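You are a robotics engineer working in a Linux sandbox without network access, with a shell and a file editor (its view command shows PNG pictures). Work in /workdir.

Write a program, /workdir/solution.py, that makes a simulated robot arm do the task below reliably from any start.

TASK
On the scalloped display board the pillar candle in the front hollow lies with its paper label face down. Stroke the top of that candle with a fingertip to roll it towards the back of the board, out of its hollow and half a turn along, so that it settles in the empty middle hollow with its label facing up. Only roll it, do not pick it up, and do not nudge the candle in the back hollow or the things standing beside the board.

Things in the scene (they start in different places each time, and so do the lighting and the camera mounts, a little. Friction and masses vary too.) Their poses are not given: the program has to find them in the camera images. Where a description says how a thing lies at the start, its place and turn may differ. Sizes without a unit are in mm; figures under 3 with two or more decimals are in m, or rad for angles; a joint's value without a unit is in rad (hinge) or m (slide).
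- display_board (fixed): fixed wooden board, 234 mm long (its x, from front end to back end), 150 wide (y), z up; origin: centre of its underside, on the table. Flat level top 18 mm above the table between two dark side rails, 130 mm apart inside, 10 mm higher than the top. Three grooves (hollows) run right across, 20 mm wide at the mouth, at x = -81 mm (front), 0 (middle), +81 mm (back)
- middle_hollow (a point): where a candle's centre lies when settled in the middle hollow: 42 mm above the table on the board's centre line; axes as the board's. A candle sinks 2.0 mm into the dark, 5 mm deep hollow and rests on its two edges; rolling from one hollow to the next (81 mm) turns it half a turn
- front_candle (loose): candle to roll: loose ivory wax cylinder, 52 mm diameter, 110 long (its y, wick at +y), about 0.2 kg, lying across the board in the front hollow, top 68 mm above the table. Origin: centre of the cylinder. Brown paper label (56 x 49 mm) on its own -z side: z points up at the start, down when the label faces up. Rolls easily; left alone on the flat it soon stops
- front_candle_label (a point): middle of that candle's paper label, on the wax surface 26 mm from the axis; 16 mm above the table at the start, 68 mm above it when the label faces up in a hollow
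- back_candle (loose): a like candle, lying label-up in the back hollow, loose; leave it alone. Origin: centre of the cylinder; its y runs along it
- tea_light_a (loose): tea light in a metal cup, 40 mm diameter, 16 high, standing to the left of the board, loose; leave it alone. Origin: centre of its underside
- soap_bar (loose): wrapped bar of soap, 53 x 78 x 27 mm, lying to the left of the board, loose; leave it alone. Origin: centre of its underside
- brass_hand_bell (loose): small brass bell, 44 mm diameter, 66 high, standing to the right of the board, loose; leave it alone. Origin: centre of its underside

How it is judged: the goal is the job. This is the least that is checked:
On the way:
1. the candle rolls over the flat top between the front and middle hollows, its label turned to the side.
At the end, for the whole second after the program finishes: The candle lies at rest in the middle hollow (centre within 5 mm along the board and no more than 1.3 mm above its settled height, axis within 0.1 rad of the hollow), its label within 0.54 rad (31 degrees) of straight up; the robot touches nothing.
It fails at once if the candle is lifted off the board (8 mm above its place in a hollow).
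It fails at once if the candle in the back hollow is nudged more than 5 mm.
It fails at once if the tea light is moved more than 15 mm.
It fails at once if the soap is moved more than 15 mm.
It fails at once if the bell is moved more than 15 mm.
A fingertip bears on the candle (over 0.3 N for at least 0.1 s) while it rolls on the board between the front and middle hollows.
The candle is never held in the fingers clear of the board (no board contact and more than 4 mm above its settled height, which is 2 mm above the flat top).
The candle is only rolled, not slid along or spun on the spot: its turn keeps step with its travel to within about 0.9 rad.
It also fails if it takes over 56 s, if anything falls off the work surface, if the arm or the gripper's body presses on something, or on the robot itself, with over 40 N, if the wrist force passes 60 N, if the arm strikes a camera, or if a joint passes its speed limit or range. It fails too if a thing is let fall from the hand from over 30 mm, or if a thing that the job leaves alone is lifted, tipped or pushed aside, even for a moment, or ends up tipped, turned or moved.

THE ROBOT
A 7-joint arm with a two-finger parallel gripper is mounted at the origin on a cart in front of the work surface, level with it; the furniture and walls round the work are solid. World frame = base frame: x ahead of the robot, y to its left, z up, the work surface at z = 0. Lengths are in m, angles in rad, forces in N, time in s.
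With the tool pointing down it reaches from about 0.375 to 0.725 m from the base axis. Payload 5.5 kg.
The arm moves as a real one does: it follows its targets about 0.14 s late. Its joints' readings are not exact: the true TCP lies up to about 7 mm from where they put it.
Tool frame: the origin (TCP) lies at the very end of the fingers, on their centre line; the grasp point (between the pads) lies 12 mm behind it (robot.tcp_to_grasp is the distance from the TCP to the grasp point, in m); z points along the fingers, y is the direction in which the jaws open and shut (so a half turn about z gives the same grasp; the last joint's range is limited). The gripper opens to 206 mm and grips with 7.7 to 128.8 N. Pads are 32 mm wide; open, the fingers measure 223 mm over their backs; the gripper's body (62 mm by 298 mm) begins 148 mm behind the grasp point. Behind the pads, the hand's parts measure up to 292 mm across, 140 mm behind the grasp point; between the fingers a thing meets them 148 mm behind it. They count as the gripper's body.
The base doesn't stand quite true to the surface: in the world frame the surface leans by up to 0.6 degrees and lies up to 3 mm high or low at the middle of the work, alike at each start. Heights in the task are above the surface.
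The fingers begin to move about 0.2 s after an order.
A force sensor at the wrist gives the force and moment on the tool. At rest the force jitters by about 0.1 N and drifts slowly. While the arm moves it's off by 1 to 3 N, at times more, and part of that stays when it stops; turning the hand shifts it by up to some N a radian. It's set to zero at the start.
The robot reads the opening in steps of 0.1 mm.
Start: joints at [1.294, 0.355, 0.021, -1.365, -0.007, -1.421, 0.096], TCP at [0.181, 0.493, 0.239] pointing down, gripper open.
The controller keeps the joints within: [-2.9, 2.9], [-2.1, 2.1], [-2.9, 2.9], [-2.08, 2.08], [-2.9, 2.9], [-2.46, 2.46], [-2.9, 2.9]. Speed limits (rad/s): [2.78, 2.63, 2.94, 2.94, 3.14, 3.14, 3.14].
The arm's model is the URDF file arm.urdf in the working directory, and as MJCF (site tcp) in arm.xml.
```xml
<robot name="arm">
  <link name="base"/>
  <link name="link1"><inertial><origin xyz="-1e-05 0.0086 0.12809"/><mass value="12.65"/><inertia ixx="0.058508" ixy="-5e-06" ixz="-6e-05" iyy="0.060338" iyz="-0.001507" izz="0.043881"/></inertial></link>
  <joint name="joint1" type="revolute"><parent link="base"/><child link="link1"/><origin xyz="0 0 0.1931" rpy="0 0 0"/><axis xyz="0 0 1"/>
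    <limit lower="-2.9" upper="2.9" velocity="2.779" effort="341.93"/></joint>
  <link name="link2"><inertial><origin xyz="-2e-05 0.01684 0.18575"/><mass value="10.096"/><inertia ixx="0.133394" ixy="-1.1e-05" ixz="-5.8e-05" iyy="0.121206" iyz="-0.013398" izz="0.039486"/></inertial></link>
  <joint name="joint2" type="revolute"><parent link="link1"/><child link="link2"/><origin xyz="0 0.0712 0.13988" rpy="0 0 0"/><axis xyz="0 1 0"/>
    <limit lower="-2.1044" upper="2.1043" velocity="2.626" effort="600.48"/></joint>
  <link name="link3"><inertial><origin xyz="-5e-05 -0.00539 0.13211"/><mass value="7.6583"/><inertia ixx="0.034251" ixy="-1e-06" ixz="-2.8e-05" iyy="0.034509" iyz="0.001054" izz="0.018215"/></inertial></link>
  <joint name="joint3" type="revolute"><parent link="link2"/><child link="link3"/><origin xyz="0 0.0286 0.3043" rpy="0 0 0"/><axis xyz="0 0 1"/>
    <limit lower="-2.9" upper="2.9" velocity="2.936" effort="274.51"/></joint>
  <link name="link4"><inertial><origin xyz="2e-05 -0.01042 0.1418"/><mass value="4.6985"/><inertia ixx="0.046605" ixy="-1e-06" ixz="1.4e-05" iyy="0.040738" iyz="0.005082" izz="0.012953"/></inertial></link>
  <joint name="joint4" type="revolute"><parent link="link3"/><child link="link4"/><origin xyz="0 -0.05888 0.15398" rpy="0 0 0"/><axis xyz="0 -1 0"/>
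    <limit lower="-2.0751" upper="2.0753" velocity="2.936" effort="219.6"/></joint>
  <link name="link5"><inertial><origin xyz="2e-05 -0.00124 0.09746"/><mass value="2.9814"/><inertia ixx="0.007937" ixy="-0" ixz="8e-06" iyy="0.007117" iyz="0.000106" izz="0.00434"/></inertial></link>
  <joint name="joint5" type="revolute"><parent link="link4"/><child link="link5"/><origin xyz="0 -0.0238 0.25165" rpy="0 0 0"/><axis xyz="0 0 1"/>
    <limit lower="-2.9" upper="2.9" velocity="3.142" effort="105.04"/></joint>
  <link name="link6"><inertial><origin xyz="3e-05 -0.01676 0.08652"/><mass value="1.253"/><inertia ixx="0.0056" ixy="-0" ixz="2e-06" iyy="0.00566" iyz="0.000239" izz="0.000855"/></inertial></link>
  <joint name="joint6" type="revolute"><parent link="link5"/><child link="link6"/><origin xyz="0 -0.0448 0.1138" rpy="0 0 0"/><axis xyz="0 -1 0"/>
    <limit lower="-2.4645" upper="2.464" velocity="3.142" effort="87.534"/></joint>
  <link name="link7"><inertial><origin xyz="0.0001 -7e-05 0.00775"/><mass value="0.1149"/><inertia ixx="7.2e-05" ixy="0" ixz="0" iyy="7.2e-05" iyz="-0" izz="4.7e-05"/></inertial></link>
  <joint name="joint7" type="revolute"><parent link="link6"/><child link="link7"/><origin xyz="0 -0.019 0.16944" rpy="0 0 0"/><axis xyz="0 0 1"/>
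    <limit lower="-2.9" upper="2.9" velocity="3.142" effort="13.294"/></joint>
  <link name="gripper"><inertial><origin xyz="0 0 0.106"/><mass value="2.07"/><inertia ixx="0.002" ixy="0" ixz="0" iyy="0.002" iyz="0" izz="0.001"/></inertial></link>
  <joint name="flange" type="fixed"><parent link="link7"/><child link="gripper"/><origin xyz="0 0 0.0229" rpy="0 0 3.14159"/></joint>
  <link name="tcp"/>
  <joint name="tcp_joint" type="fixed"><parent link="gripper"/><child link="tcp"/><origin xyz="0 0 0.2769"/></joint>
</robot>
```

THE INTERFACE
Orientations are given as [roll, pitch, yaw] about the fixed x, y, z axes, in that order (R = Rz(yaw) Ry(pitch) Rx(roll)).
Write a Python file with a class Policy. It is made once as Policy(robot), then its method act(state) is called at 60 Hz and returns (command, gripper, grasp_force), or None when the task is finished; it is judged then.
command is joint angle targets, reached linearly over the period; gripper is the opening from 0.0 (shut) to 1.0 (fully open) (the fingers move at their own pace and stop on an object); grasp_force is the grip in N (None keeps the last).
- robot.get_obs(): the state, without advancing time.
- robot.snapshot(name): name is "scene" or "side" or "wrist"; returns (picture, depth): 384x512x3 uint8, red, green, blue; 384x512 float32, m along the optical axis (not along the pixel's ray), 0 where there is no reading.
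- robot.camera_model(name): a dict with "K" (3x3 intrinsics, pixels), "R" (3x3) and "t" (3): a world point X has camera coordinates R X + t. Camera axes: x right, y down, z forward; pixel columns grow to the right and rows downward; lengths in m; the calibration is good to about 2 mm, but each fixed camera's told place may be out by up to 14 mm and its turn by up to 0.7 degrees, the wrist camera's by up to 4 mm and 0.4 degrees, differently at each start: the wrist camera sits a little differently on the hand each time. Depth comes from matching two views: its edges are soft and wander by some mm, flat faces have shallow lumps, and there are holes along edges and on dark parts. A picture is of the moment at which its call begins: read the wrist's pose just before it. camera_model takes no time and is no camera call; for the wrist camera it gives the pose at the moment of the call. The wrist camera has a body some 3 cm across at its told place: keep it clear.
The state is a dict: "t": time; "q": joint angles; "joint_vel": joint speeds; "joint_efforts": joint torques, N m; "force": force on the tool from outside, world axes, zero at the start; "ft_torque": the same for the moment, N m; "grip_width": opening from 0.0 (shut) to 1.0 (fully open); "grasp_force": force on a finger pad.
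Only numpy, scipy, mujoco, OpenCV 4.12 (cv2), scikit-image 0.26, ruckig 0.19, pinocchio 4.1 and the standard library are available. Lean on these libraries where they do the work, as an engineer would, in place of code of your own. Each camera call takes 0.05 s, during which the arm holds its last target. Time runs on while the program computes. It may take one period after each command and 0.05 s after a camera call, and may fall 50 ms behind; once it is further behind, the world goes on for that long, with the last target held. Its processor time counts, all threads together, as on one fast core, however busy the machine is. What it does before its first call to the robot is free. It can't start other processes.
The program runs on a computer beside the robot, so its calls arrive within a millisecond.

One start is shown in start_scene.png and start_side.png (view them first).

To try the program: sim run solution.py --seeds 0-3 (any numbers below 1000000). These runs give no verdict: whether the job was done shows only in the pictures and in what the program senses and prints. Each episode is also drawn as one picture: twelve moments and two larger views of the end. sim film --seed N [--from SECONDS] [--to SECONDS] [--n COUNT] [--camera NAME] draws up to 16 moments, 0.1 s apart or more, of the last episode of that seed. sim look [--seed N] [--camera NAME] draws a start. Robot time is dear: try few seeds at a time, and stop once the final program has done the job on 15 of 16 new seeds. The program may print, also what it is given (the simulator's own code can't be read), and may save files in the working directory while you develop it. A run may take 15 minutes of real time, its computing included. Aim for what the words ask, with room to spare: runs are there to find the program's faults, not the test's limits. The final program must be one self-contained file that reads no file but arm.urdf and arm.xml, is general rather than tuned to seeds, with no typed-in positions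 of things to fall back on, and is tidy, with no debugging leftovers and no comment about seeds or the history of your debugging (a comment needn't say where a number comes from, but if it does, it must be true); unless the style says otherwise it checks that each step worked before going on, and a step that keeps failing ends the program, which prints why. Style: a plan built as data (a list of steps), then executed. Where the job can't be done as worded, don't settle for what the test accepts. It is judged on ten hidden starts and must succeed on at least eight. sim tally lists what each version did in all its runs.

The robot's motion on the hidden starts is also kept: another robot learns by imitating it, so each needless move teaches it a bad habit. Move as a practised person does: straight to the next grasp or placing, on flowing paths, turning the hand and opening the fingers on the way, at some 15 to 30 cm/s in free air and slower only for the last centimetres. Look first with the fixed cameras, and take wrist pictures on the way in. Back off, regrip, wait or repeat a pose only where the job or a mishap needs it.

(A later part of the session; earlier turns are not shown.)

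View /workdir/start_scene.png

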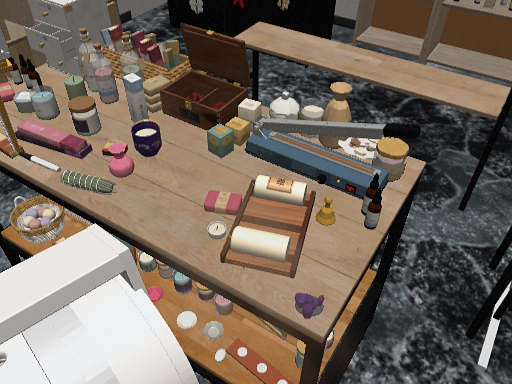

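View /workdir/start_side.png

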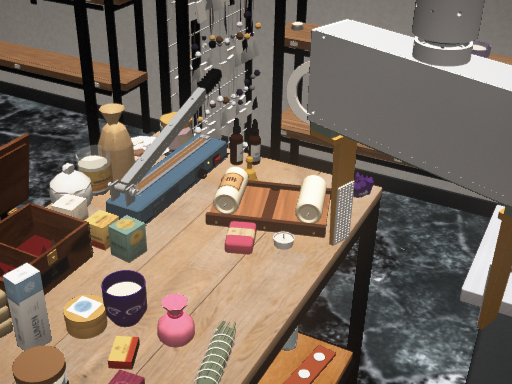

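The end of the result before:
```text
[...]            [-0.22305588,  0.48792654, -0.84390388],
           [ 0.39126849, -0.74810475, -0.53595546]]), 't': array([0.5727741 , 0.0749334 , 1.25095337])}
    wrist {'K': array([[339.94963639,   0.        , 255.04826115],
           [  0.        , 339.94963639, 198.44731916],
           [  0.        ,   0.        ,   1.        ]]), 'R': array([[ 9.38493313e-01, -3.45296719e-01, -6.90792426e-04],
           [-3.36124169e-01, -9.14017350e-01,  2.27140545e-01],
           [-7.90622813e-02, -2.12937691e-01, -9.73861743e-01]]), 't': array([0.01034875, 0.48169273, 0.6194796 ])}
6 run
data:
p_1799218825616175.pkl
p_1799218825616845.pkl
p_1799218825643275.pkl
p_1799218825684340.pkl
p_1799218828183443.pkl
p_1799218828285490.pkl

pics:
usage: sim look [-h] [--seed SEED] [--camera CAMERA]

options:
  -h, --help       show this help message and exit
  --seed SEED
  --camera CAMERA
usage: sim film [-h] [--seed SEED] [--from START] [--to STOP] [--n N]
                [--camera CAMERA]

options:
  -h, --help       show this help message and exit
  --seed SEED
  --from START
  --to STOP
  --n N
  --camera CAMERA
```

```bash
cd /workdir; cat > v.py <<'E'
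import pickle,glob,numpy as np,cv2
fs=sorted(glob.glob('data/p_*.pkl'))
rows=[];orth=[]
for f in fs:
    d=pickle.load(open(f,'rb'))
    rows.append(np.hstack([d[n][1] for n in('scene','side')]))
    o=[]
    for n in ('scene','side'):
        m,im,dp=d[n]
        v,u=np.nonzero(dp>0)
        P=(np.linalg.inv(m['K'])@np.stack([u,v,np.ones_like(u)])*dp[v,u]).T
        W=(P-m['t'])@m['R']
        print(n,-m['R'].T@m['t'])
        img=np.zeros((300,300,3),np.uint8);h=np.zeros((300,300),np.uint8)
        k=np.argsort(W[:,2]);W=W[k];c=im[v,u][k]
        i=((0.85-W[:,0])/.002).astype(int);j=((0.25-W[:,1])/.002).astype(int)
        ok=(i>=0)&(i<300)&(j>=0)&(j<300)&(W[:,2]>-.03)&(W[:,2]<.3)
        img[i[ok],j[ok]]=c[ok];h[i[ok],j[ok]]=np.clip((W[ok,2]+.02)*2000,0,255)
        o+=[img,cv2.applyColorMap(h,cv2.COLORMAP_TURBO)[...,::-1]]
    orth.append(np.hstack(o))
cv2.imwrite('a.png',np.hstack([np.vstack(rows[:3]),np.vstack(rows[3:])])[...,::-1])
cv2.imwrite('b.png',np.vstack(orth)[...,::-1])
m,im,dp=d['wrist']
cv2.imwrite('c.png',np.hstack([im[...,::-1],cv2.applyColorMap(np.clip(dp*300,0,255).astype(np.uint8),cv2.COLORMAP_TURBO)]))
import mujoco
M=mujoco.MjModel.from_xml_path('arm.xml');D=mujoco.MjData(M);D.qpos[:]=d['st']['q'];mujoco.mj_forward(M,D)
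R=D.site_xmat[0].reshape(3,3);p=D.site_xpos[0]
print(R,p);print('cam in tool',R.T@(-m['R'].T@m['t']-p),R.T@m['R'].T)
E
python3 v.py
```

View /workdir/a.png

View /workdir/b.png

View /workdir/c.png

```text
scene [-0.0073656  -0.22639567  0.71393828]
side [0.01272573 1.16798438 0.75285793]
scene [-0.01952769 -0.23984231  0.70901033]
side [0.03839046 1.16685495 0.75472424]
scene [-0.01230001 -0.24598308  0.70829542]
side [0.01326715 1.16297246 0.73405992]
scene [ 0.00732592 -0.22522492  0.70343241]
side [0.03110251 1.16695324 0.75823205]
scene [-0.0034724  -0.21288867  0.7076883 ]
side [0.0386487  1.15688217 0.74746201]
scene [-0.00223429 -0.21749238  0.7320628 ]
side [0.02069983 1.16547022 0.75957885]
[[ 3.44545197e-01  9.38769655e-01 -3.77527211e-04]
 [ 9.38769255e-01 -3.44545400e-01 -8.68511736e-04]
 [-9.45407727e-04 -5.51693905e-05 -9.99999552e-01]] [0.18071354 0.49251745 0.23809909]
cam in tool [ 0.08495465 -0.00948437 -0.25586398] [[-7.99926476e-04 -9.74076095e-01 -2.26219190e-01]
 [ 9.99999478e-01 -6.35227978e-04 -8.00841299e-04]
 [ 6.36379606e-04 -2.26219713e-01  9.74076094e-01]]
```

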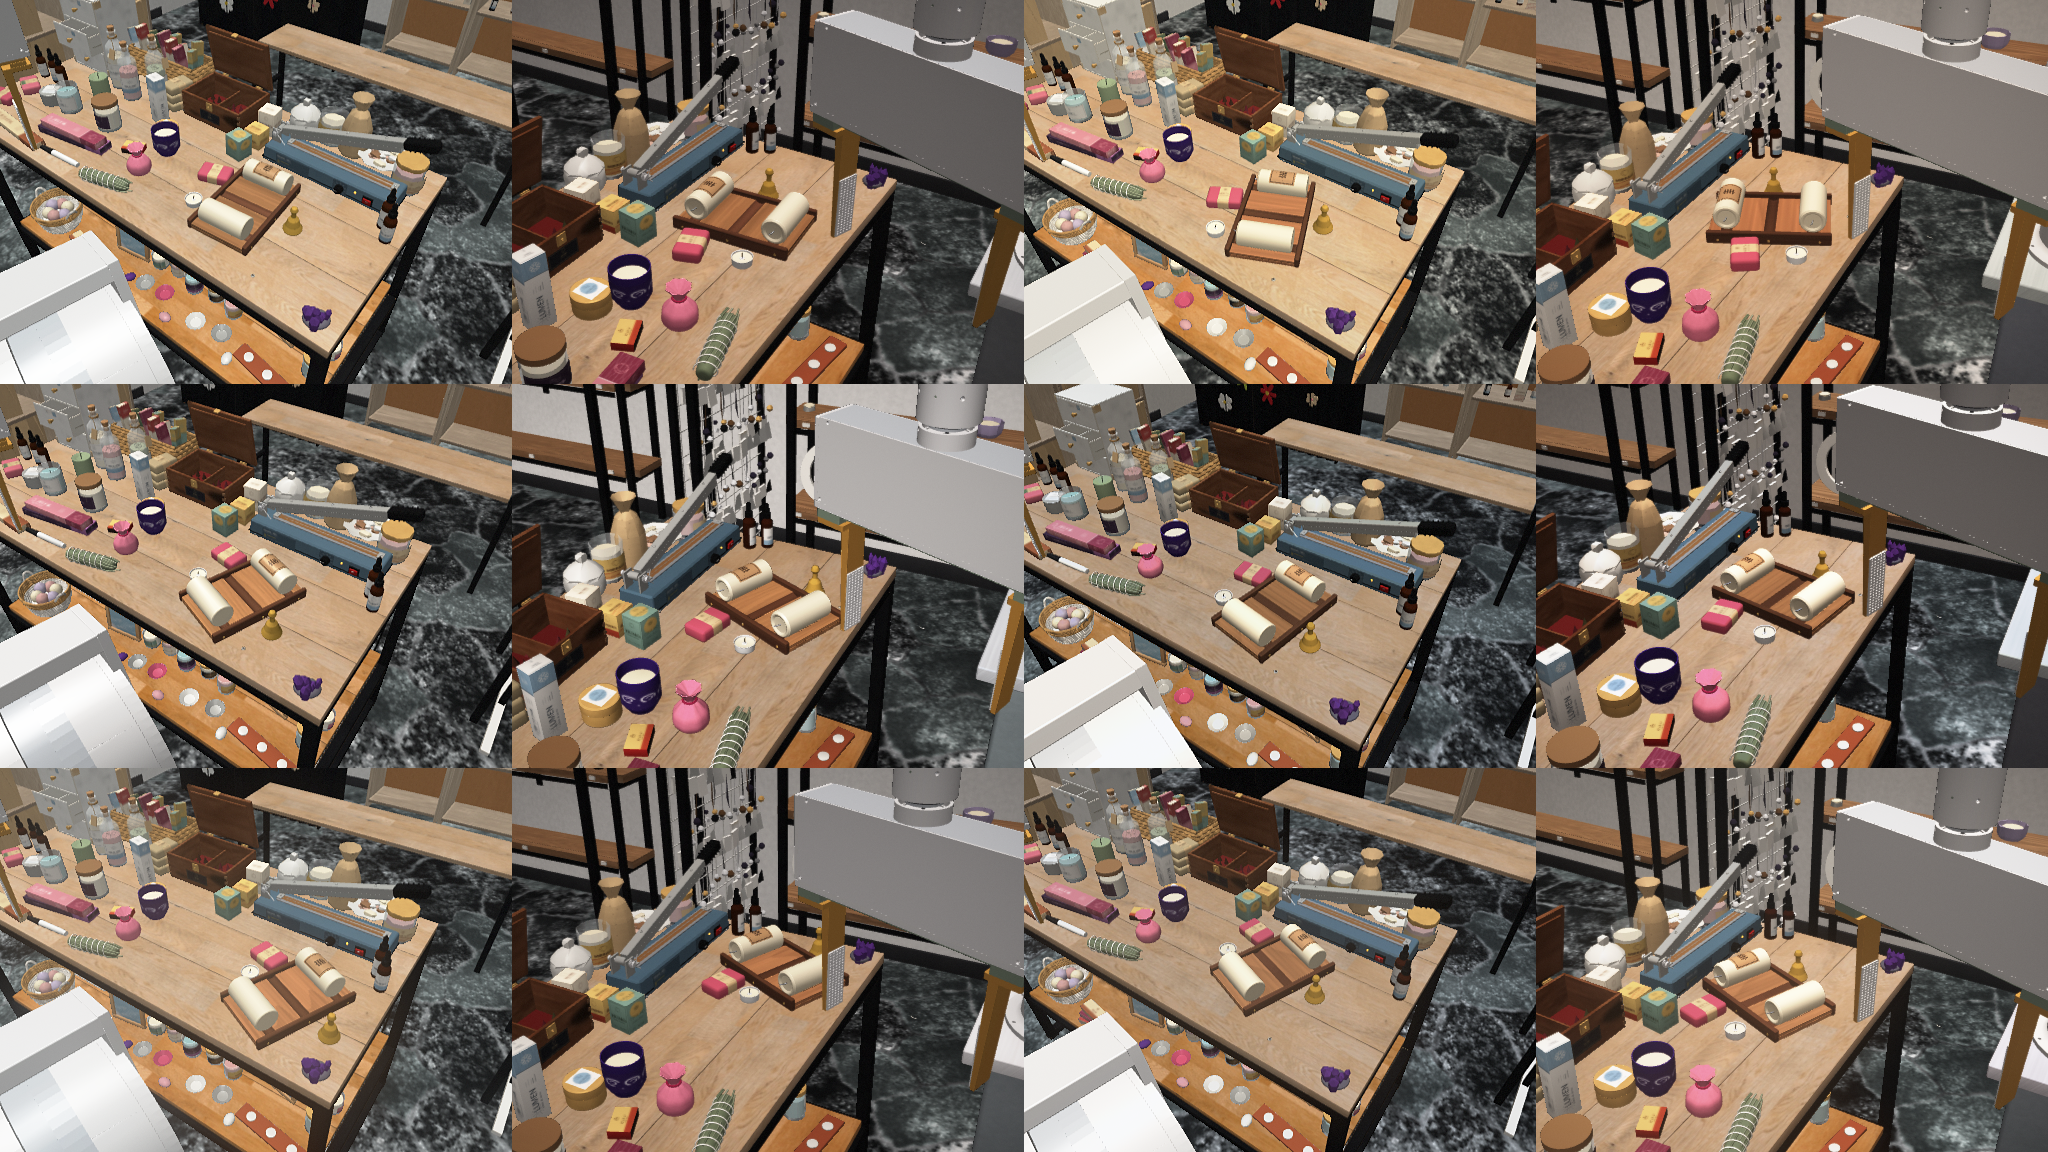

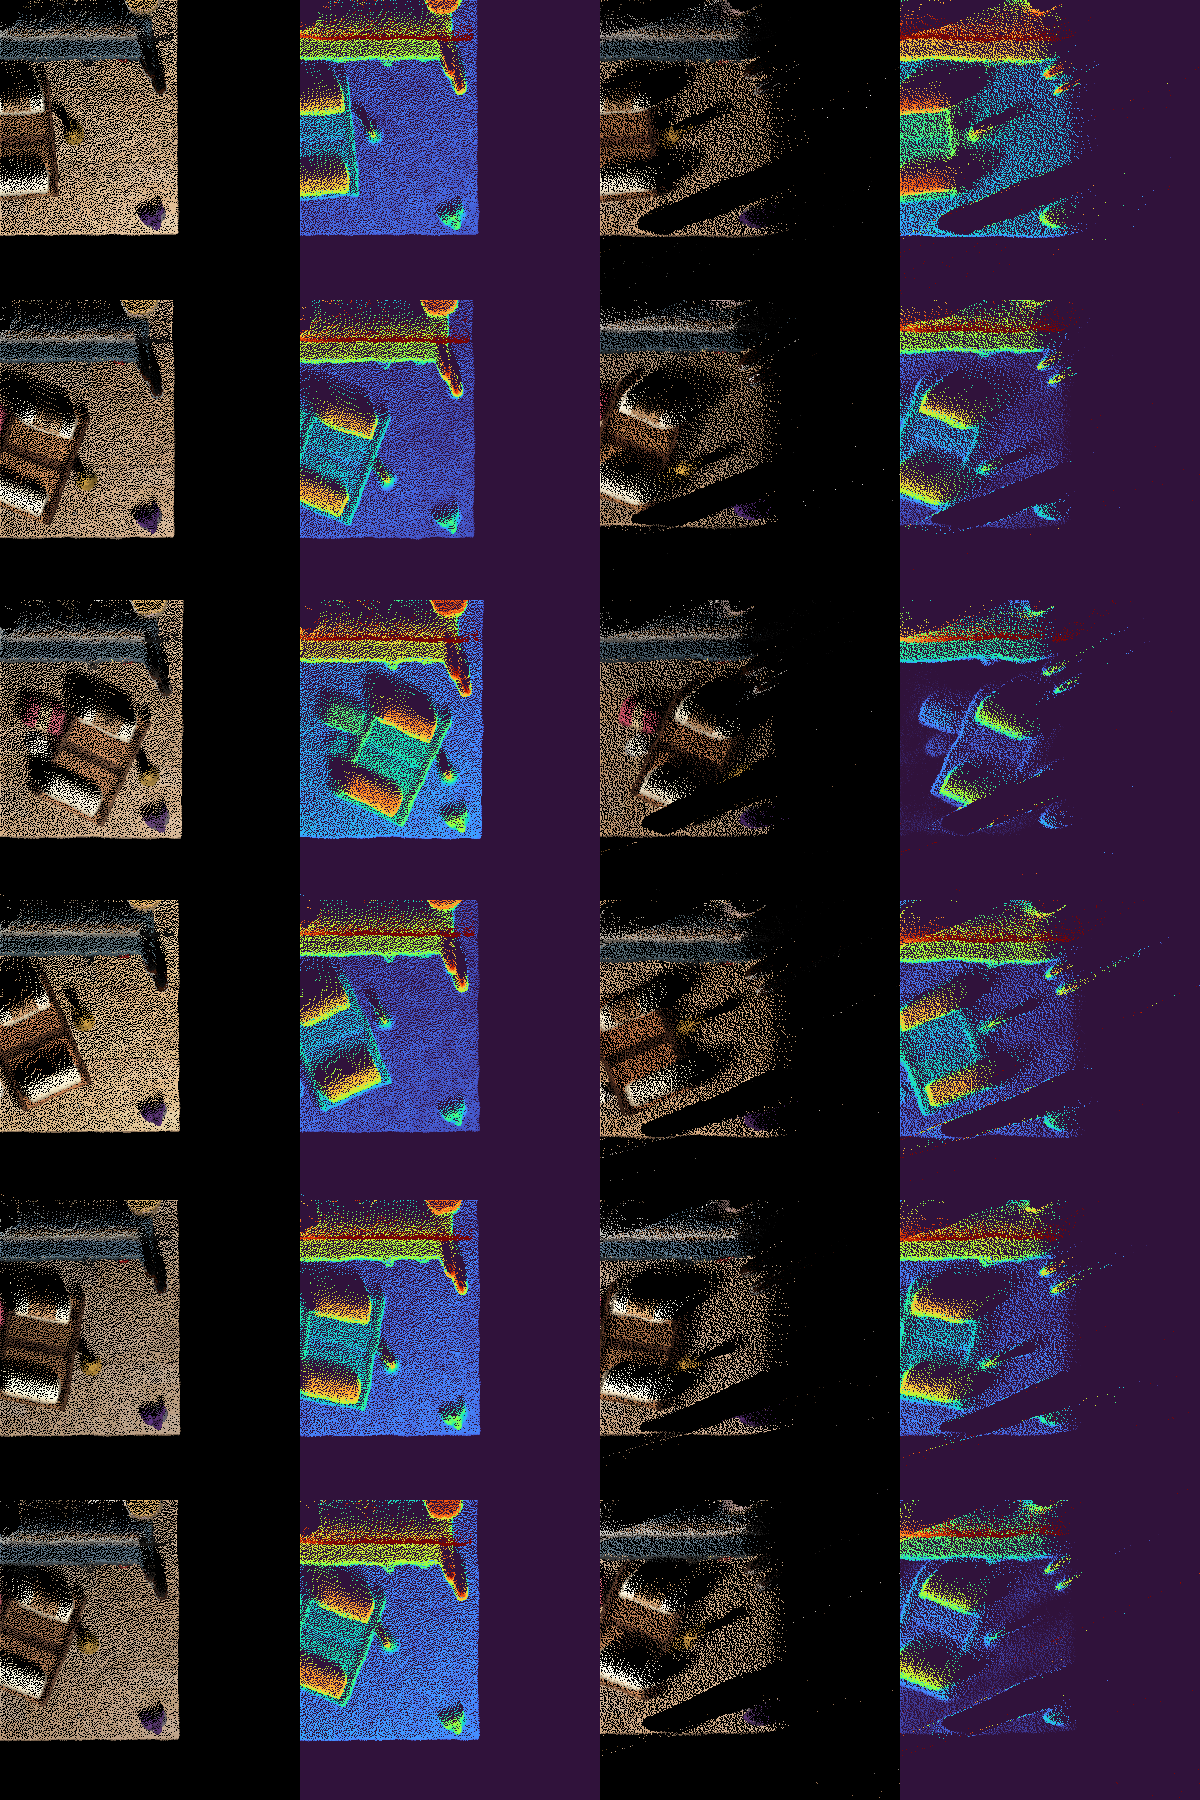

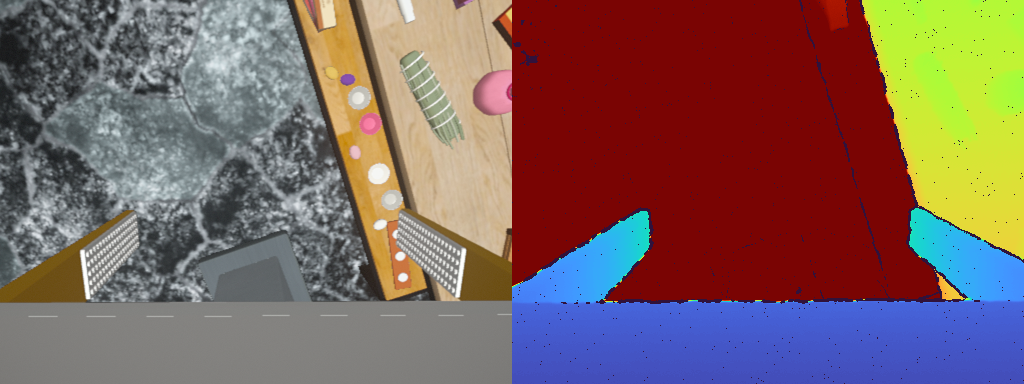

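```bash
cd /workdir; cat > per.py <<'E'
import numpy as np, cv2
from scipy.optimize import least_squares
RADIUS=.026; LENGTH=.110; PITCH=.081; AXIS_HEIGHT=.042
def cloud(model, picture, depth, stride=1):
    v,u=np.nonzero(depth[::stride,::stride]>0); v=v*stride;u=u*stride
    K=model['K']; d=depth[v,u]
    local=np.stack([(u-K[0,2])/K[0,0]*d,(v-K[1,2])/K[1,1]*d,d],1)
    return (local-model['t'])@model['R'], picture[v,u].astype(float)
def is_wax(c):
    return (c[:,2]>.62*c[:,0])&(c[:,1]>.86*c[:,0])&(c[:,0]>=c[:,2])&(c[:,0]>70)
def table_heights(P):
    near=P[np.abs(P[:,2])<.04][::5]
    n,e=np.histogram(near[:,2],20); plane=np.array([0,0,e[n.argmax()]+.002])
    A=np.c_[near[:,:2],np.ones(len(near))]
    for tol in(.01,.006,.004):
        k=np.abs(near[:,2]-A@plane)<tol
        plane=np.linalg.lstsq(A[k],near[k,2],rcond=None)[0]
    return P[:,2]-P[:,:2]@plane[:2]-plane[2],plane
def search(P,C):
    r=np.hypot(P[:,0],P[:,1]);k=(r>.25)&(r<.9)&(P[:,0]>0)&(np.abs(P[:,2])<.12);P=P[k];C=C[k]
    h,plane=table_heights(P)
    cell=.006; lo=P[:,:2].min(0); ij=((P[:,:2]-lo)/cell).astype(int); shape=ij.max(0)+1
    def grid(m):
        g=np.zeros(shape,np.float32);g[ij[m,0],ij[m,1]]=1;return g
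    wax=grid(is_wax(C)&(h>.04)&(h<.078)); top=grid((h>.011)&(h<.026))
    a=np.arange(-20,21)*cell; X,Y=np.meshgrid(a,a,indexing='ij')
    best=(-1,)
    for yaw in np.radians(np.arange(-90,90,10)):
        x=X*np.cos(yaw)+Y*np.sin(yaw);y=-X*np.sin(yaw)+Y*np.cos(yaw)
        s=1
        for g,m in((wax,(abs(x-PITCH)<RADIUS)),(wax,abs(x+PITCH)<RADIUS),(top,abs(x)<PITCH-RADIUS)):
            m=(m&(abs(y)<LENGTH/2)).astype(np.float32)
            s=s*cv2.filter2D(g,-1,m/m.sum(),borderType=cv2.BORDER_CONSTANT)
        i=np.unravel_index(s.argmax(),s.shape)
        if s[i]>best[0]:best=(s[i],lo+(np.array(i)+.5)*cell,yaw)
    xy=best[1]
    return best[0],np.array([*xy,xy@plane[:2]+plane[2]+AXIS_HEIGHT]),best[2]
if __name__=='__main__':
    import pickle,glob,time
    for f in sorted(glob.glob('data/p_*.pkl')):
        d=pickle.load(open(f,'rb'));t=time.process_time()
        P,C=cloud(*d['scene']);s,c,yaw=search(P,C);print(s,c,yaw,time.process_time()-t)
        Rz=np.array([[np.cos(yaw),-np.sin(yaw),0],[np.sin(yaw),np.cos(yaw),0],[0,0,1]])
        L=(P-c)@Rz
        for sx in(-1,1):
            k=(abs(L[:,0]-sx*PITCH)<.03)&(abs(L[:,1])<.02)&(L[:,2]>.012)&(L[:,2]<.04)
            print('  ',k.sum(),is_wax(C[k]).mean(),np.median(C[k],0))
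E
python3 per.py; python3 -c "import matplotlib; print('mpl')"
```

```text
0.40091088 [0.56471912 0.21892537 0.03851634] 0.0 0.28286599
   265 1.0 [245. 240. 220.]
   222 0.0945945945945946 [199. 156. 113.]
0.5365238 [0.53021332 0.17848686 0.03899794] -0.3490658503988659 0.24035901199999987
   335 0.9940298507462687 [243. 236. 214.]
   245 0.19183673469387755 [205. 161. 115.]
0.48858693 [0.53603942 0.07148896 0.04810839] -0.5235987755982988 0.2405014430000001
   343 1.0 [242. 235. 213.]
   280 0.014285714285714285 [196.5 155.  112. ]
0.34360695 [0.55868842 0.17451484 0.03749284] 0.3490658503988659 0.239561044
   357 0.9775910364145658 [248. 241. 213.]
   253 0.1383399209486166 [213. 164. 114.]
0.48794585 [0.55076373 0.17472515 0.04120599] -0.17453292519943295 0.254487589
   323 1.0 [246. 244. 221.]
   244 0.0860655737704918 [212.  162.5 112. ]
0.49809414 [0.5657055  0.18833674 0.04525692] -0.3490658503988659 0.25668723999999976
   286 1.0 [246. 239. 218.]
   227 0.05286343612334802 [201. 156. 111.]
Traceback (most recent call last):
  File "<string>", line 1, in <module>
    import matplotlib; print('mpl')
    ^^^^^^^^^^^^^^^^^
ModuleNotFoundError: No module named 'matplotlib'
```

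```bash
cd /workdir; cat per.py | sed '/^if __name__/,$d' > exp1.py; cat >> exp1.py <<'E'
import mujoco,pickle,time
from scipy.spatial.transform import Rotation as Rot
DT=1/60
def down(yaw): return Rot.from_euler('xyz',[np.pi,0,yaw]).as_matrix()
class Policy:
    def __init__(s,robot):
        s.M=mujoco.MjModel.from_xml_path('arm.xml');s.D=mujoco.MjData(s.M);s.r=robot;s.g=s.run();s.log=[];s.snaps=[];s.ph=''
    def fk(s,q):
        s.D.qpos[:]=q;mujoco.mj_kinematics(s.M,s.D);return s.D.site_xpos[0].copy(),s.D.site_xmat[0].reshape(3,3).copy()
    def ik(s,p,R,q):
        J=np.zeros((6,7))
        for _ in range(3):
            a,B=s.fk(q);mujoco.mj_comPos(s.M,s.D);mujoco.mj_jacSite(s.M,s.D,J[:3],J[3:],0)
            e=np.r_[p-a,Rot.from_matrix(R@B.T).as_rotvec()]
            q=q+J.T@np.linalg.solve(J@J.T+1e-6*np.eye(6),e)
        return q
    def act(s,st):
        s.st=st
        try: p,yaw=next(s.g)
        except StopIteration:
            pickle.dump((s.log,s.snaps),open('data/e1_%d.pkl'%(time.time_ns()//1000),'wb'));return None
        s.p,s.yaw=p,yaw;s.q=s.ik(p,down(yaw),s.q)
        s.log.append((s.ph,st,p,s.fk(st['q'])[0]))
        return s.q,0.,20.
    def snap(s,n='wrist'):
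        st=s.r.get_obs();m=s.r.camera_model(n);s.snaps.append((n,s.fk(st['q']),m)+tuple(s.r.snapshot(n)))
    def move(s,p,yaw,T,snaps=()):
        p0,y0=s.p,s.yaw;n=int(T*60)
        for i in range(1,n+1):
            u=i/n;u=u**3*(10-15*u+6*u*u)
            if i in snaps:s.snap()
            yield p0+(p-p0)*u,y0+(yaw-y0)*u
    def run(s):
        s.q=s.st['q'];s.p,R=s.fk(s.q);s.yaw=np.arctan2(R[1,0],R[0,0])
        s.snap('scene');s.snap()
        sc,c,yaw=search(*cloud(*s.snaps[0][2:]))
        ex=np.array([np.cos(yaw),np.sin(yaw),0]);z=np.array([0,0,1.])
        f=c-PITCH*ex
        s.ph='go';yield from s.move(f+.12*z,yaw,2.5,(100,120,135))
        yield from s.move(s.p,yaw,.5);s.snap()
        yield from s.move(f+.045*z,yaw,1)
        yield from s.move(s.p,yaw,.5);s.snap()
        f0=s.st['force'].copy();s.ph='press'
        while s.st['force'][2]-f0[2]<8 and s.p[2]>f[2]+.008: yield s.p-z*.003*DT,yaw
        s.ph='hold';yield from s.move(s.p,yaw,1);s.snap();s.snap('side');s.snap('scene')
        s.ph='step';yield s.p+z*.0003,yaw
        yield from s.move(s.p,yaw,.7)
        s.ph='up';yield from s.move(s.p+.01*z,yaw,1.)
        s.ph='free';yield from s.move(s.p+.15*ex,yaw,4)
        yield from s.move(s.p,yaw,.5);s.snap()
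E
sim run exp1.py --seeds 1; cat > v1.py <<'E'
import pickle,glob,numpy as np,cv2
np.set_printoptions(precision=2,suppress=True,linewidth=200)
log,sn=pickle.load(open(sorted(glob.glob('data/e1_*'))[-1],'rb'))
for i,(ph,st,p,a) in enumerate(log):
    near=ph in('step',) or (ph=='press' and log[min(i+45,len(log)-1)][0]!='press') or ph=='hold'
    if i%(3 if near else 12)==0: print(ph,'%.2f'%st['t'],p*1e3,(a-p)*1e3,st['force'],st['ft_torque'],'%.2f'%st['grip_width'])
ims=[s[3] for s in sn[2:]]
ims+=[ims[0]*0]*(-len(ims)%3)
cv2.imwrite('a.png',np.vstack([np.hstack(ims[i:i+3]) for i in range(0,len(ims),3)])[...,::-1])
E
python3 v1.py
```

View /workdir/a.png

```text
seed 1: ran (18.47 s)
  peaks (forces smoothed over 0.04 s; joint_speed as a share of its limit): {'wrist_N': 11.77, 'joint_speed': 0.2}
seed 1 drawn, picture: /workdir/pics/film_7_1.png
1 run
go 0.00 [180.72 492.51 238.1 ] [-0.  0.  0.] [0. 0. 0.] [ 0.   -0.01  0.  ] 1.00
go 0.30 [182.43 490.55 237.64] [-1.72  1.97  0.46] [-0.06 -0.05 -0.02] [-0.   -0.01  0.  ] 1.00
go 0.50 [191.43 480.24 235.24] [-9.43  9.57  0.99] [-1.    1.44  0.22] [0.11 0.1  0.02] 0.80
go 0.70 [210.91 457.93 230.03] [-16.27  17.8    3.52] [-0.4   0.67 -0.58] [0.06 0.05 0.01] 0.56
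go 0.90 [241.12 423.34 221.97] [-23.14  26.38   6.19] [-0.72  0.9   0.09] [ 0.07  0.05 -0.  ] 0.31
go 1.10 [280.03 378.77 211.58] [-29.19  33.23   7.86] [-1.67  0.49 -0.05] [0.05 0.04 0.01] 0.06
go 1.30 [324.1  328.3  199.81] [-33.04  37.1    8.91] [-1.12  0.18  1.31] [0.03 0.03 0.01] 0.00
go 1.50 [368.93 276.96 187.84] [-33.3   37.79  11.81] [-0.78 -0.26  0.14] [-0.02  0.02  0.01] 0.00
go 1.70 [410.02 229.91 176.87] [-30.86  33.36  11.07] [-1.   -0.64 -0.13] [-0.01 -0.05  0.  ] 0.00
go 1.95 [443.44 191.63 167.94] [-24.54  20.48   6.75] [-0.66  0.66 -0.32] [ 0.02  0.05 -0.01] 0.00
go 2.20 [466.6  165.11 161.76] [-13.11   8.5    4.27] [ 0.67 -0.91 -1.14] [-0.15 -0.11 -0.01] 0.00
go 2.40 [478.89 151.03 158.48] [-10.03   7.97   3.05] [-1.14 -0.38  0.52] [0.02 0.02 0.  ] 0.00
go 2.65 [482.47 146.93 157.52] [-2.21  2.22  0.57] [-0.96 -0.2   0.16] [-0.03 -0.01 -0.01] 0.00
go 2.85 [482.57 146.81 157.49] [-0.46  0.58  0.08] [-1.05 -0.19 -0.03] [-0.01  0.    0.01] 0.00
go 3.05 [482.57 146.81 157.49] [-0.15  0.6   0.15] [-1.33 -0.13 -0.03] [-0.    0.01  0.  ] 0.00
go 3.25 [482.57 146.81 157.49] [0.02 0.32 0.03] [-1.13 -0.01 -0.1 ] [-0.    0.02 -0.01] 0.00
go 3.50 [482.57 146.81 152.13] [0.12 0.09 5.19] [-2.04 -0.22 -0.01] [-0.03  0.1   0.  ] 0.00
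go 3.70 [482.57 146.81 131.5 ] [ 4.22  1.71 18.83] [-0.73 -0.14  0.94] [ 0.03 -0.03 -0.  ] 0.00
go 3.90 [482.57 146.81 104.17] [ 0.17 -1.09 20.34] [-2.01 -0.15 -0.34] [ 0.    0.04 -0.  ] 0.00
go 4.10 [482.57 146.81  85.94] [-0.54 -3.8  12.43] [-1.41 -0.53 -0.73] [-0.04  0.    0.  ] 0.00
go 4.30 [482.57 146.81  82.49] [-0.71 -1.68  1.51] [-1.08  0.05 -0.85] [ 0.03  0.02 -0.  ] 0.00
go 4.50 [482.57 146.81  82.49] [ 0.4  -0.4   0.28] [-1.14 -0.2   0.17] [0.01 0.01 0.  ] 0.00
go 4.70 [482.57 146.81  82.49] [ 0.52 -0.23  0.25] [-1.31 -0.44 -0.08] [-0.    0.01 -0.01] 0.00
press 4.95 [482.57 146.81  82.14] [0.05 0.06 0.31] [-1.27 -0.43  0.04] [-0.    0.01  0.  ] 0.00
press 5.15 [482.57 146.81  81.54] [ 0.18 -0.01  0.67] [-1.15 -0.22  0.27] [ 0.    0.01 -0.  ] 0.00
press 5.35 [482.57 146.81  80.94] [0.23 0.23 1.01] [-1.21 -0.22  0.08] [0.   0.02 0.  ] 0.00
press 5.55 [482.57 146.81  80.34] [ 0.11 -0.02  0.71] [-1.11 -0.24  0.18] [ 0.01  0.02 -0.  ] 0.00
press 5.75 [482.57 146.81  79.74] [-0.09  0.33  0.38] [-1.26  0.1   0.04] [0.02 0.01 0.  ] 0.00
press 5.95 [482.57 146.81  79.14] [ 0.03 -0.01  0.44] [-1.4  -0.17 -0.01] [0.01 0.01 0.  ] 0.00
press 6.15 [482.57 146.81  78.54] [ 0.05 -0.16  0.46] [-1.28 -0.17  0.07] [-0.    0.01  0.  ] 0.00
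press 6.35 [482.57 146.81  77.94] [ 0.   -0.01  0.45] [-1.4  -0.27 -0.07] [ 0.01  0.01 -0.01] 0.00
press 6.55 [482.57 146.81  77.34] [ 0.04 -0.17  0.49] [-1.23 -0.08  0.18] [-0.    0.02  0.01] 0.00
press 6.75 [482.57 146.81  76.74] [-0.04  0.11  0.45] [-1.14 -0.13  0.15] [ 0.    0.02 -0.  ] 0.00
press 6.95 [482.57 146.81  76.14] [-0.08  0.32  0.41] [-1.23 -0.07  0.13] [ 0.01  0.02 -0.  ] 0.00
press 7.15 [482.57 146.81  75.54] [ 0.06 -0.15  0.45] [-1.2  -0.14  0.15] [-0.    0.01 -0.  ] 0.00
press 7.35 [482.57 146.81  74.94] [ 0.02 -0.06  0.44] [-1.39 -0.39  0.12] [ 0.    0.02 -0.01] 0.00
press 7.55 [482.57 146.81  74.34] [ 0.06 -0.21  0.48] [-1.33 -0.31  0.09] [-0.    0.02  0.  ] 0.00
press 7.75 [482.57 146.81  73.74] [ 0.01 -0.08  0.48] [-1.27 -0.34  0.38] [ 0.    0.02 -0.  ] 0.00
press 7.95 [482.57 146.81  73.14] [-0.06  0.23  0.41] [-1.09 -0.24  0.09] [-0.    0.01  0.  ] 0.00
press 8.15 [482.57 146.81  72.54] [-0.02  0.09  0.45] [-1.03 -0.52  0.33] [-0.03  0.    0.  ] 0.00
press 8.35 [482.57 146.81  71.94] [-0.02  0.07  0.44] [-1.25 -0.29  0.22] [-0.    0.02 -0.01] 0.00
press 8.55 [482.57 146.81  71.34] [ 0.09 -0.29  0.48] [-1.24 -0.09  0.31] [ 0.    0.01 -0.01] 0.00
press 8.75 [482.57 146.81  70.74] [ 0.03 -0.13  0.47] [-1.14 -0.32  0.21] [-0.01  0.02 -0.  ] 0.00
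press 8.95 [482.57 146.81  70.14] [-0.03  0.14  0.41] [-1.29 -0.19  0.12] [0.01 0.01 0.  ] 0.00
press 9.00 [482.57 146.81  69.99] [-0.02  0.1   0.42] [-1.27 -0.26  0.18] [ 0. -0.  0.] 0.00
press 9.05 [482.57 146.81  69.84] [-0.01  0.06  0.43] [-1.18 -0.21  0.09] [0.   0.01 0.  ] 0.00
press 9.10 [482.57 146.81  69.69] [0.   0.03 0.44] [-1.31 -0.23  0.16] [-0.    0.02 -0.01] 0.00
press 9.15 [482.57 146.81  69.54] [-0.01  0.06  0.44] [-1.11 -0.32  0.25] [-0.01  0.01 -0.01] 0.00
press 9.20 [482.57 146.81  69.39] [-0.05  0.2   0.42] [-1.18 -0.13  0.13] [ 0.01  0.01 -0.  ] 0.00
press 9.25 [482.57 146.81  69.24] [-0.06  0.2   0.43] [-1.08 -0.11  0.19] [ 0.01  0.02 -0.  ] 0.00
press 9.30 [482.57 146.81  69.09] [-0.05  0.17  0.44] [-1.16 -0.1   0.16] [-0.    0.02 -0.  ] 0.00
press 9.35 [482.57 146.81  68.94] [-0.04  0.13  0.44] [-1.27 -0.26  0.2 ] [ 0.01  0.   -0.  ] 0.00
press 9.40 [482.57 146.81  68.79] [-0.03  0.09  0.45] [-1.25 -0.15  0.01] [-0.    0.01  0.  ] 0.00
press 9.45 [482.57 146.81  68.64] [-0.02  0.06  0.47] [-1.28 -0.16  0.25] [ 0.01  0.02 -0.  ] 0.00
press 9.50 [482.57 146.81  68.49] [-0.01  0.02  0.48] [-1.29  0.06  0.83] [ 0.07  0.06 -0.01] 0.00
press 9.55 [482.57 146.81  68.34] [ 0.03 -0.04  0.51] [-1.48  0.67  2.22] [ 0.23  0.13 -0.01] 0.00
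press 9.60 [482.57 146.81  68.19] [ 0.07 -0.04  0.55] [-1.67  0.58  3.73] [ 0.2   0.18 -0.01] 0.00
press 9.65 [482.57 146.81  68.04] [ 0.12 -0.02  0.6 ] [-1.95  0.74  5.13] [ 0.3   0.27 -0.01] 0.00
press 9.70 [482.57 146.81  67.89] [ 0.18 -0.05  0.67] [-2.29  1.07  6.77] [ 0.41  0.38 -0.01] 0.00
hold 9.75 [482.57 146.81  67.79] [0.22 0.01 0.66] [-2.29  0.58  8.78] [ 0.23  0.37 -0.01] 0.00
hold 9.80 [482.57 146.81  67.79] [0.27 0.09 0.57] [-2.57  0.22 10.51] [ 0.14  0.43 -0.01] 0.00
hold 9.85 [482.57 146.81  67.79] [0.3  0.11 0.5 ] [-2.86  0.43 11.44] [ 0.18  0.51 -0.01] 0.00
hold 9.90 [482.57 146.81  67.79] [0.31 0.11 0.47] [-2.91  0.54 11.74] [ 0.25  0.55 -0.  ] 0.00
hold 9.95 [482.57 146.81  67.79] [0.33 0.11 0.47] [-3.04  0.6  11.73] [0.24 0.55 0.01] 0.00
hold 10.00 [482.57 146.81  67.79] [0.34 0.11 0.47] [-2.97  0.61 11.68] [ 0.24  0.56 -0.01] 0.00
hold 10.05 [482.57 146.81  67.79] [0.35 0.11 0.47] [-3.03  0.68 11.81] [ 0.24  0.57 -0.  ] 0.00
hold 10.10 [482.57 146.81  67.79] [0.35 0.1  0.46] [-3.09  0.64 11.66] [ 0.23  0.58 -0.01] 0.00
hold 10.15 [482.57 146.81  67.79] [0.35 0.11 0.47] [-3.    0.64 11.75] [ 0.23  0.57 -0.01] 0.00
hold 10.20 [482.57 146.81  67.79] [0.35 0.11 0.46] [-2.96  0.53 11.83] [0.24 0.57 0.  ] 0.00
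hold 10.25 [482.57 146.81  67.79] [0.35 0.11 0.46] [-3.01  0.54 11.74] [ 0.24  0.57 -0.  ] 0.00
hold 10.30 [482.57 146.81  67.79] [0.36 0.11 0.47] [-3.05  0.61 11.78] [ 0.24  0.57 -0.01] 0.00
hold 10.35 [482.57 146.81  67.79] [0.35 0.11 0.47] [-3.11  0.55 11.82] [ 0.24  0.58 -0.  ] 0.00
hold 10.40 [482.57 146.81  67.79] [0.35 0.11 0.46] [-2.97  0.71 11.77] [0.24 0.58 0.  ] 0.00
hold 10.45 [482.57 146.81  67.79] [0.35 0.11 0.46] [-2.98  0.69 11.79] [ 0.24  0.57 -0.  ] 0.00
hold 10.50 [482.57 146.81  67.79] [0.35 0.11 0.47] [-3.07  0.58 11.81] [ 0.25  0.57 -0.02] 0.00
hold 10.55 [482.57 146.81  67.79] [0.35 0.11 0.46] [-2.9   0.63 11.8 ] [ 0.24  0.58 -0.  ] 0.00
hold 10.60 [482.57 146.81  67.79] [0.35 0.11 0.47] [-2.95  0.52 11.8 ] [ 0.24  0.58 -0.01] 0.00
hold 10.65 [482.57 146.81  67.79] [0.35 0.11 0.47] [-3.01  0.62 11.88] [ 0.24  0.58 -0.02] 0.00
hold 10.70 [482.57 146.81  67.79] [0.35 0.11 0.46] [-2.98  0.59 11.86] [ 0.24  0.57 -0.  ] 0.00
step 10.75 [482.57 146.81  68.09] [0.35 0.11 0.17] [-2.94  0.67 11.84] [ 0.24  0.58 -0.01] 0.00
step 10.95 [482.57 146.81  68.09] [0.35 0.11 0.16] [-2.97  0.63 11.81] [ 0.25  0.57 -0.  ] 0.00
step 11.00 [482.57 146.81  68.09] [0.36 0.11 0.17] [-3.    0.48 11.77] [ 0.24  0.57 -0.  ] 0.00
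step 11.05 [482.57 146.81  68.09] [0.35 0.11 0.16] [-2.99  0.64 11.76] [ 0.24  0.57 -0.  ] 0.00
step 11.10 [482.57 146.81  68.09] [0.35 0.11 0.16] [-2.95  0.55 11.85] [0.25 0.58 0.  ] 0.00
step 11.15 [482.57 146.81  68.09] [0.35 0.11 0.16] [-2.98  0.61 11.71] [ 0.23  0.57 -0.01] 0.00
step 11.20 [482.57 146.81  68.09] [0.36 0.11 0.17] [-2.89  0.57 11.78] [ 0.23  0.57 -0.01] 0.00
step 11.25 [482.57 146.81  68.09] [0.36 0.11 0.17] [-2.96  0.6  11.81] [ 0.24  0.58 -0.02] 0.00
step 11.30 [482.57 146.81  68.09] [0.35 0.11 0.16] [-2.99  0.61 11.72] [ 0.24  0.57 -0.  ] 0.00
step 11.35 [482.57 146.81  68.09] [0.35 0.11 0.16] [-2.89  0.56 11.7 ] [ 0.24  0.57 -0.01] 0.00
step 11.40 [482.57 146.81  68.09] [0.35 0.11 0.16] [-2.95  0.59 11.87] [ 0.25  0.59 -0.01] 0.00
step 11.45 [482.57 146.81  68.09] [0.35 0.11 0.16] [-2.93  0.58 11.77] [ 0.23  0.58 -0.01] 0.00
step 11.50 [482.57 146.81  68.09] [0.35 0.11 0.16] [-2.97  0.6  11.76] [ 0.24  0.57 -0.01] 0.00
step 11.55 [482.57 146.81  68.09] [0.35 0.11 0.16] [-2.9   0.63 11.81] [ 0.24  0.57 -0.  ] 0.00
step 11.60 [482.57 146.81  68.09] [0.35 0.11 0.16] [-2.97  0.64 11.82] [ 0.25  0.57 -0.  ] 0.00
up 11.70 [482.57 146.81  68.18] [0.35 0.11 0.08] [-3.01  0.5  11.81] [ 0.23  0.57 -0.01] 0.00
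up 11.90 [482.57 146.81  69.72] [ 0.35  0.11 -1.47] [-3.    0.66 11.8 ] [ 0.24  0.57 -0.  ] 0.00
up 12.10 [482.57 146.81  73.09] [ 0.35  0.11 -4.84] [-2.98  0.61 11.71] [ 0.24  0.57 -0.01] 0.00
up 12.30 [482.57 146.81  76.46] [-1.3  -0.13 -7.78] [ 0.97 -1.51  3.85] [-0.37 -0.56  0.02] 0.00
up 12.50 [482.57 146.81  78.01] [-2.33  0.78 -5.18] [-1.68  0.18  0.32] [0.03 0.04 0.  ] 0.00
free 12.70 [482.59 146.82  78.09] [-0.03  0.98 -1.05] [-1.22 -0.13  0.53] [ 0.    0.   -0.01] 0.00
free 12.90 [483.1  147.    78.09] [-0.77  0.13 -0.68] [-1.05 -0.   -0.08] [0.01 0.03 0.01] 0.00
free 13.10 [484.84 147.63  78.09] [-1.07 -0.76  0.41] [-1.36 -0.08 -0.  ] [-0.01  0.03 -0.  ] 0.00
free 13.30 [488.28 148.89  78.09] [-1.69 -0.75  2.39] [-1.18  0.05  0.37] [-0.    0.03 -0.  ] 0.00
free 13.50 [493.7  150.86  78.09] [-3.59 -1.45  2.06] [-1.6  -0.27  0.13] [-0.01  0.04  0.  ] 0.00
free 13.70 [501.13 153.56  78.09] [-5.83 -1.5   0.34] [-1.5  -0.28 -0.49] [ 0.01  0.04 -0.01] 0.00
free 13.90 [510.44 156.95  78.09] [-6.94 -2.65  0.15] [-1.21 -0.4   0.03] [-0.    0.02 -0.  ] 0.00
free 14.10 [521.36 160.93  78.09] [-8.11 -3.12  0.08] [-1.44 -0.15  0.2 ] [-0.01  0.03 -0.  ] 0.00
free 14.30 [533.52 165.36  78.09] [-9.03 -3.34  0.02] [-1.32 -0.32  0.05] [0.   0.03 0.  ] 0.00
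free 14.50 [546.45 170.06  78.09] [-9.58 -3.52  0.01] [-1.62  0.31 -0.57] [-0.    0.02  0.  ] 0.00
free 14.70 [559.65 174.86  78.09] [-9.75 -3.56  0.  ] [-0.93 -0.31 -0.05] [0.   0.02 0.01] 0.00
free 14.90 [572.58 179.57  78.09] [-9.53 -3.48 -0.  ] [-1.16 -0.55 -0.  ] [-0.    0.02 -0.  ] 0.00
free 15.10 [584.74 184.    78.09] [-8.93 -3.26 -0.01] [-1.4  -0.75  0.13] [0.   0.01 0.01] 0.00
free 15.30 [595.66 187.97  78.09] [-8.   -2.92 -0.01] [-1.43  0.08 -0.35] [-0.01  0.01 -0.  ] 0.00
free 15.50 [604.98 191.36  78.09] [-6.8  -2.47 -0.02] [-1.   -0.23 -0.12] [0.01 0.01 0.01] 0.00
free 15.70 [612.4  194.07  78.09] [-5.41 -1.97 -0.02] [-1.34 -0.6  -0.41] [-0.  0. -0.] 0.00
free 15.90 [617.82 196.04  78.09] [-3.93 -1.42 -0.02] [-1.15 -0.28 -0.34] [-0.    0.01  0.01] 0.00
free 16.10 [621.26 197.29  78.09] [-2.5  -0.9  -0.02] [-1.34 -0.49 -0.04] [-0.    0.01 -0.01] 0.00
free 16.30 [623.   197.92  78.09] [-1.28 -0.46 -0.02] [-1.2  -0.01 -0.05] [-0.    0.   -0.01] 0.00
free 16.50 [623.51 198.11  78.09] [-0.42 -0.15 -0.  ] [-1.27 -0.31  0.02] [ 0.    0.01 -0.01] 0.00
free 16.70 [623.53 198.11  78.09] [-0.13 -0.04  0.01] [-1.43 -0.25  0.03] [0.01 0.01 0.  ] 0.00
free 16.90 [623.53 198.11  78.09] [-0.09 -0.02  0.02] [-1.25 -0.25  0.03] [0.   0.01 0.  ] 0.00
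free 17.10 [623.53 198.11  78.09] [-0.03  0.    0.01] [-1.36 -0.21  0.04] [-0.01  0.02  0.  ] 0.00
```

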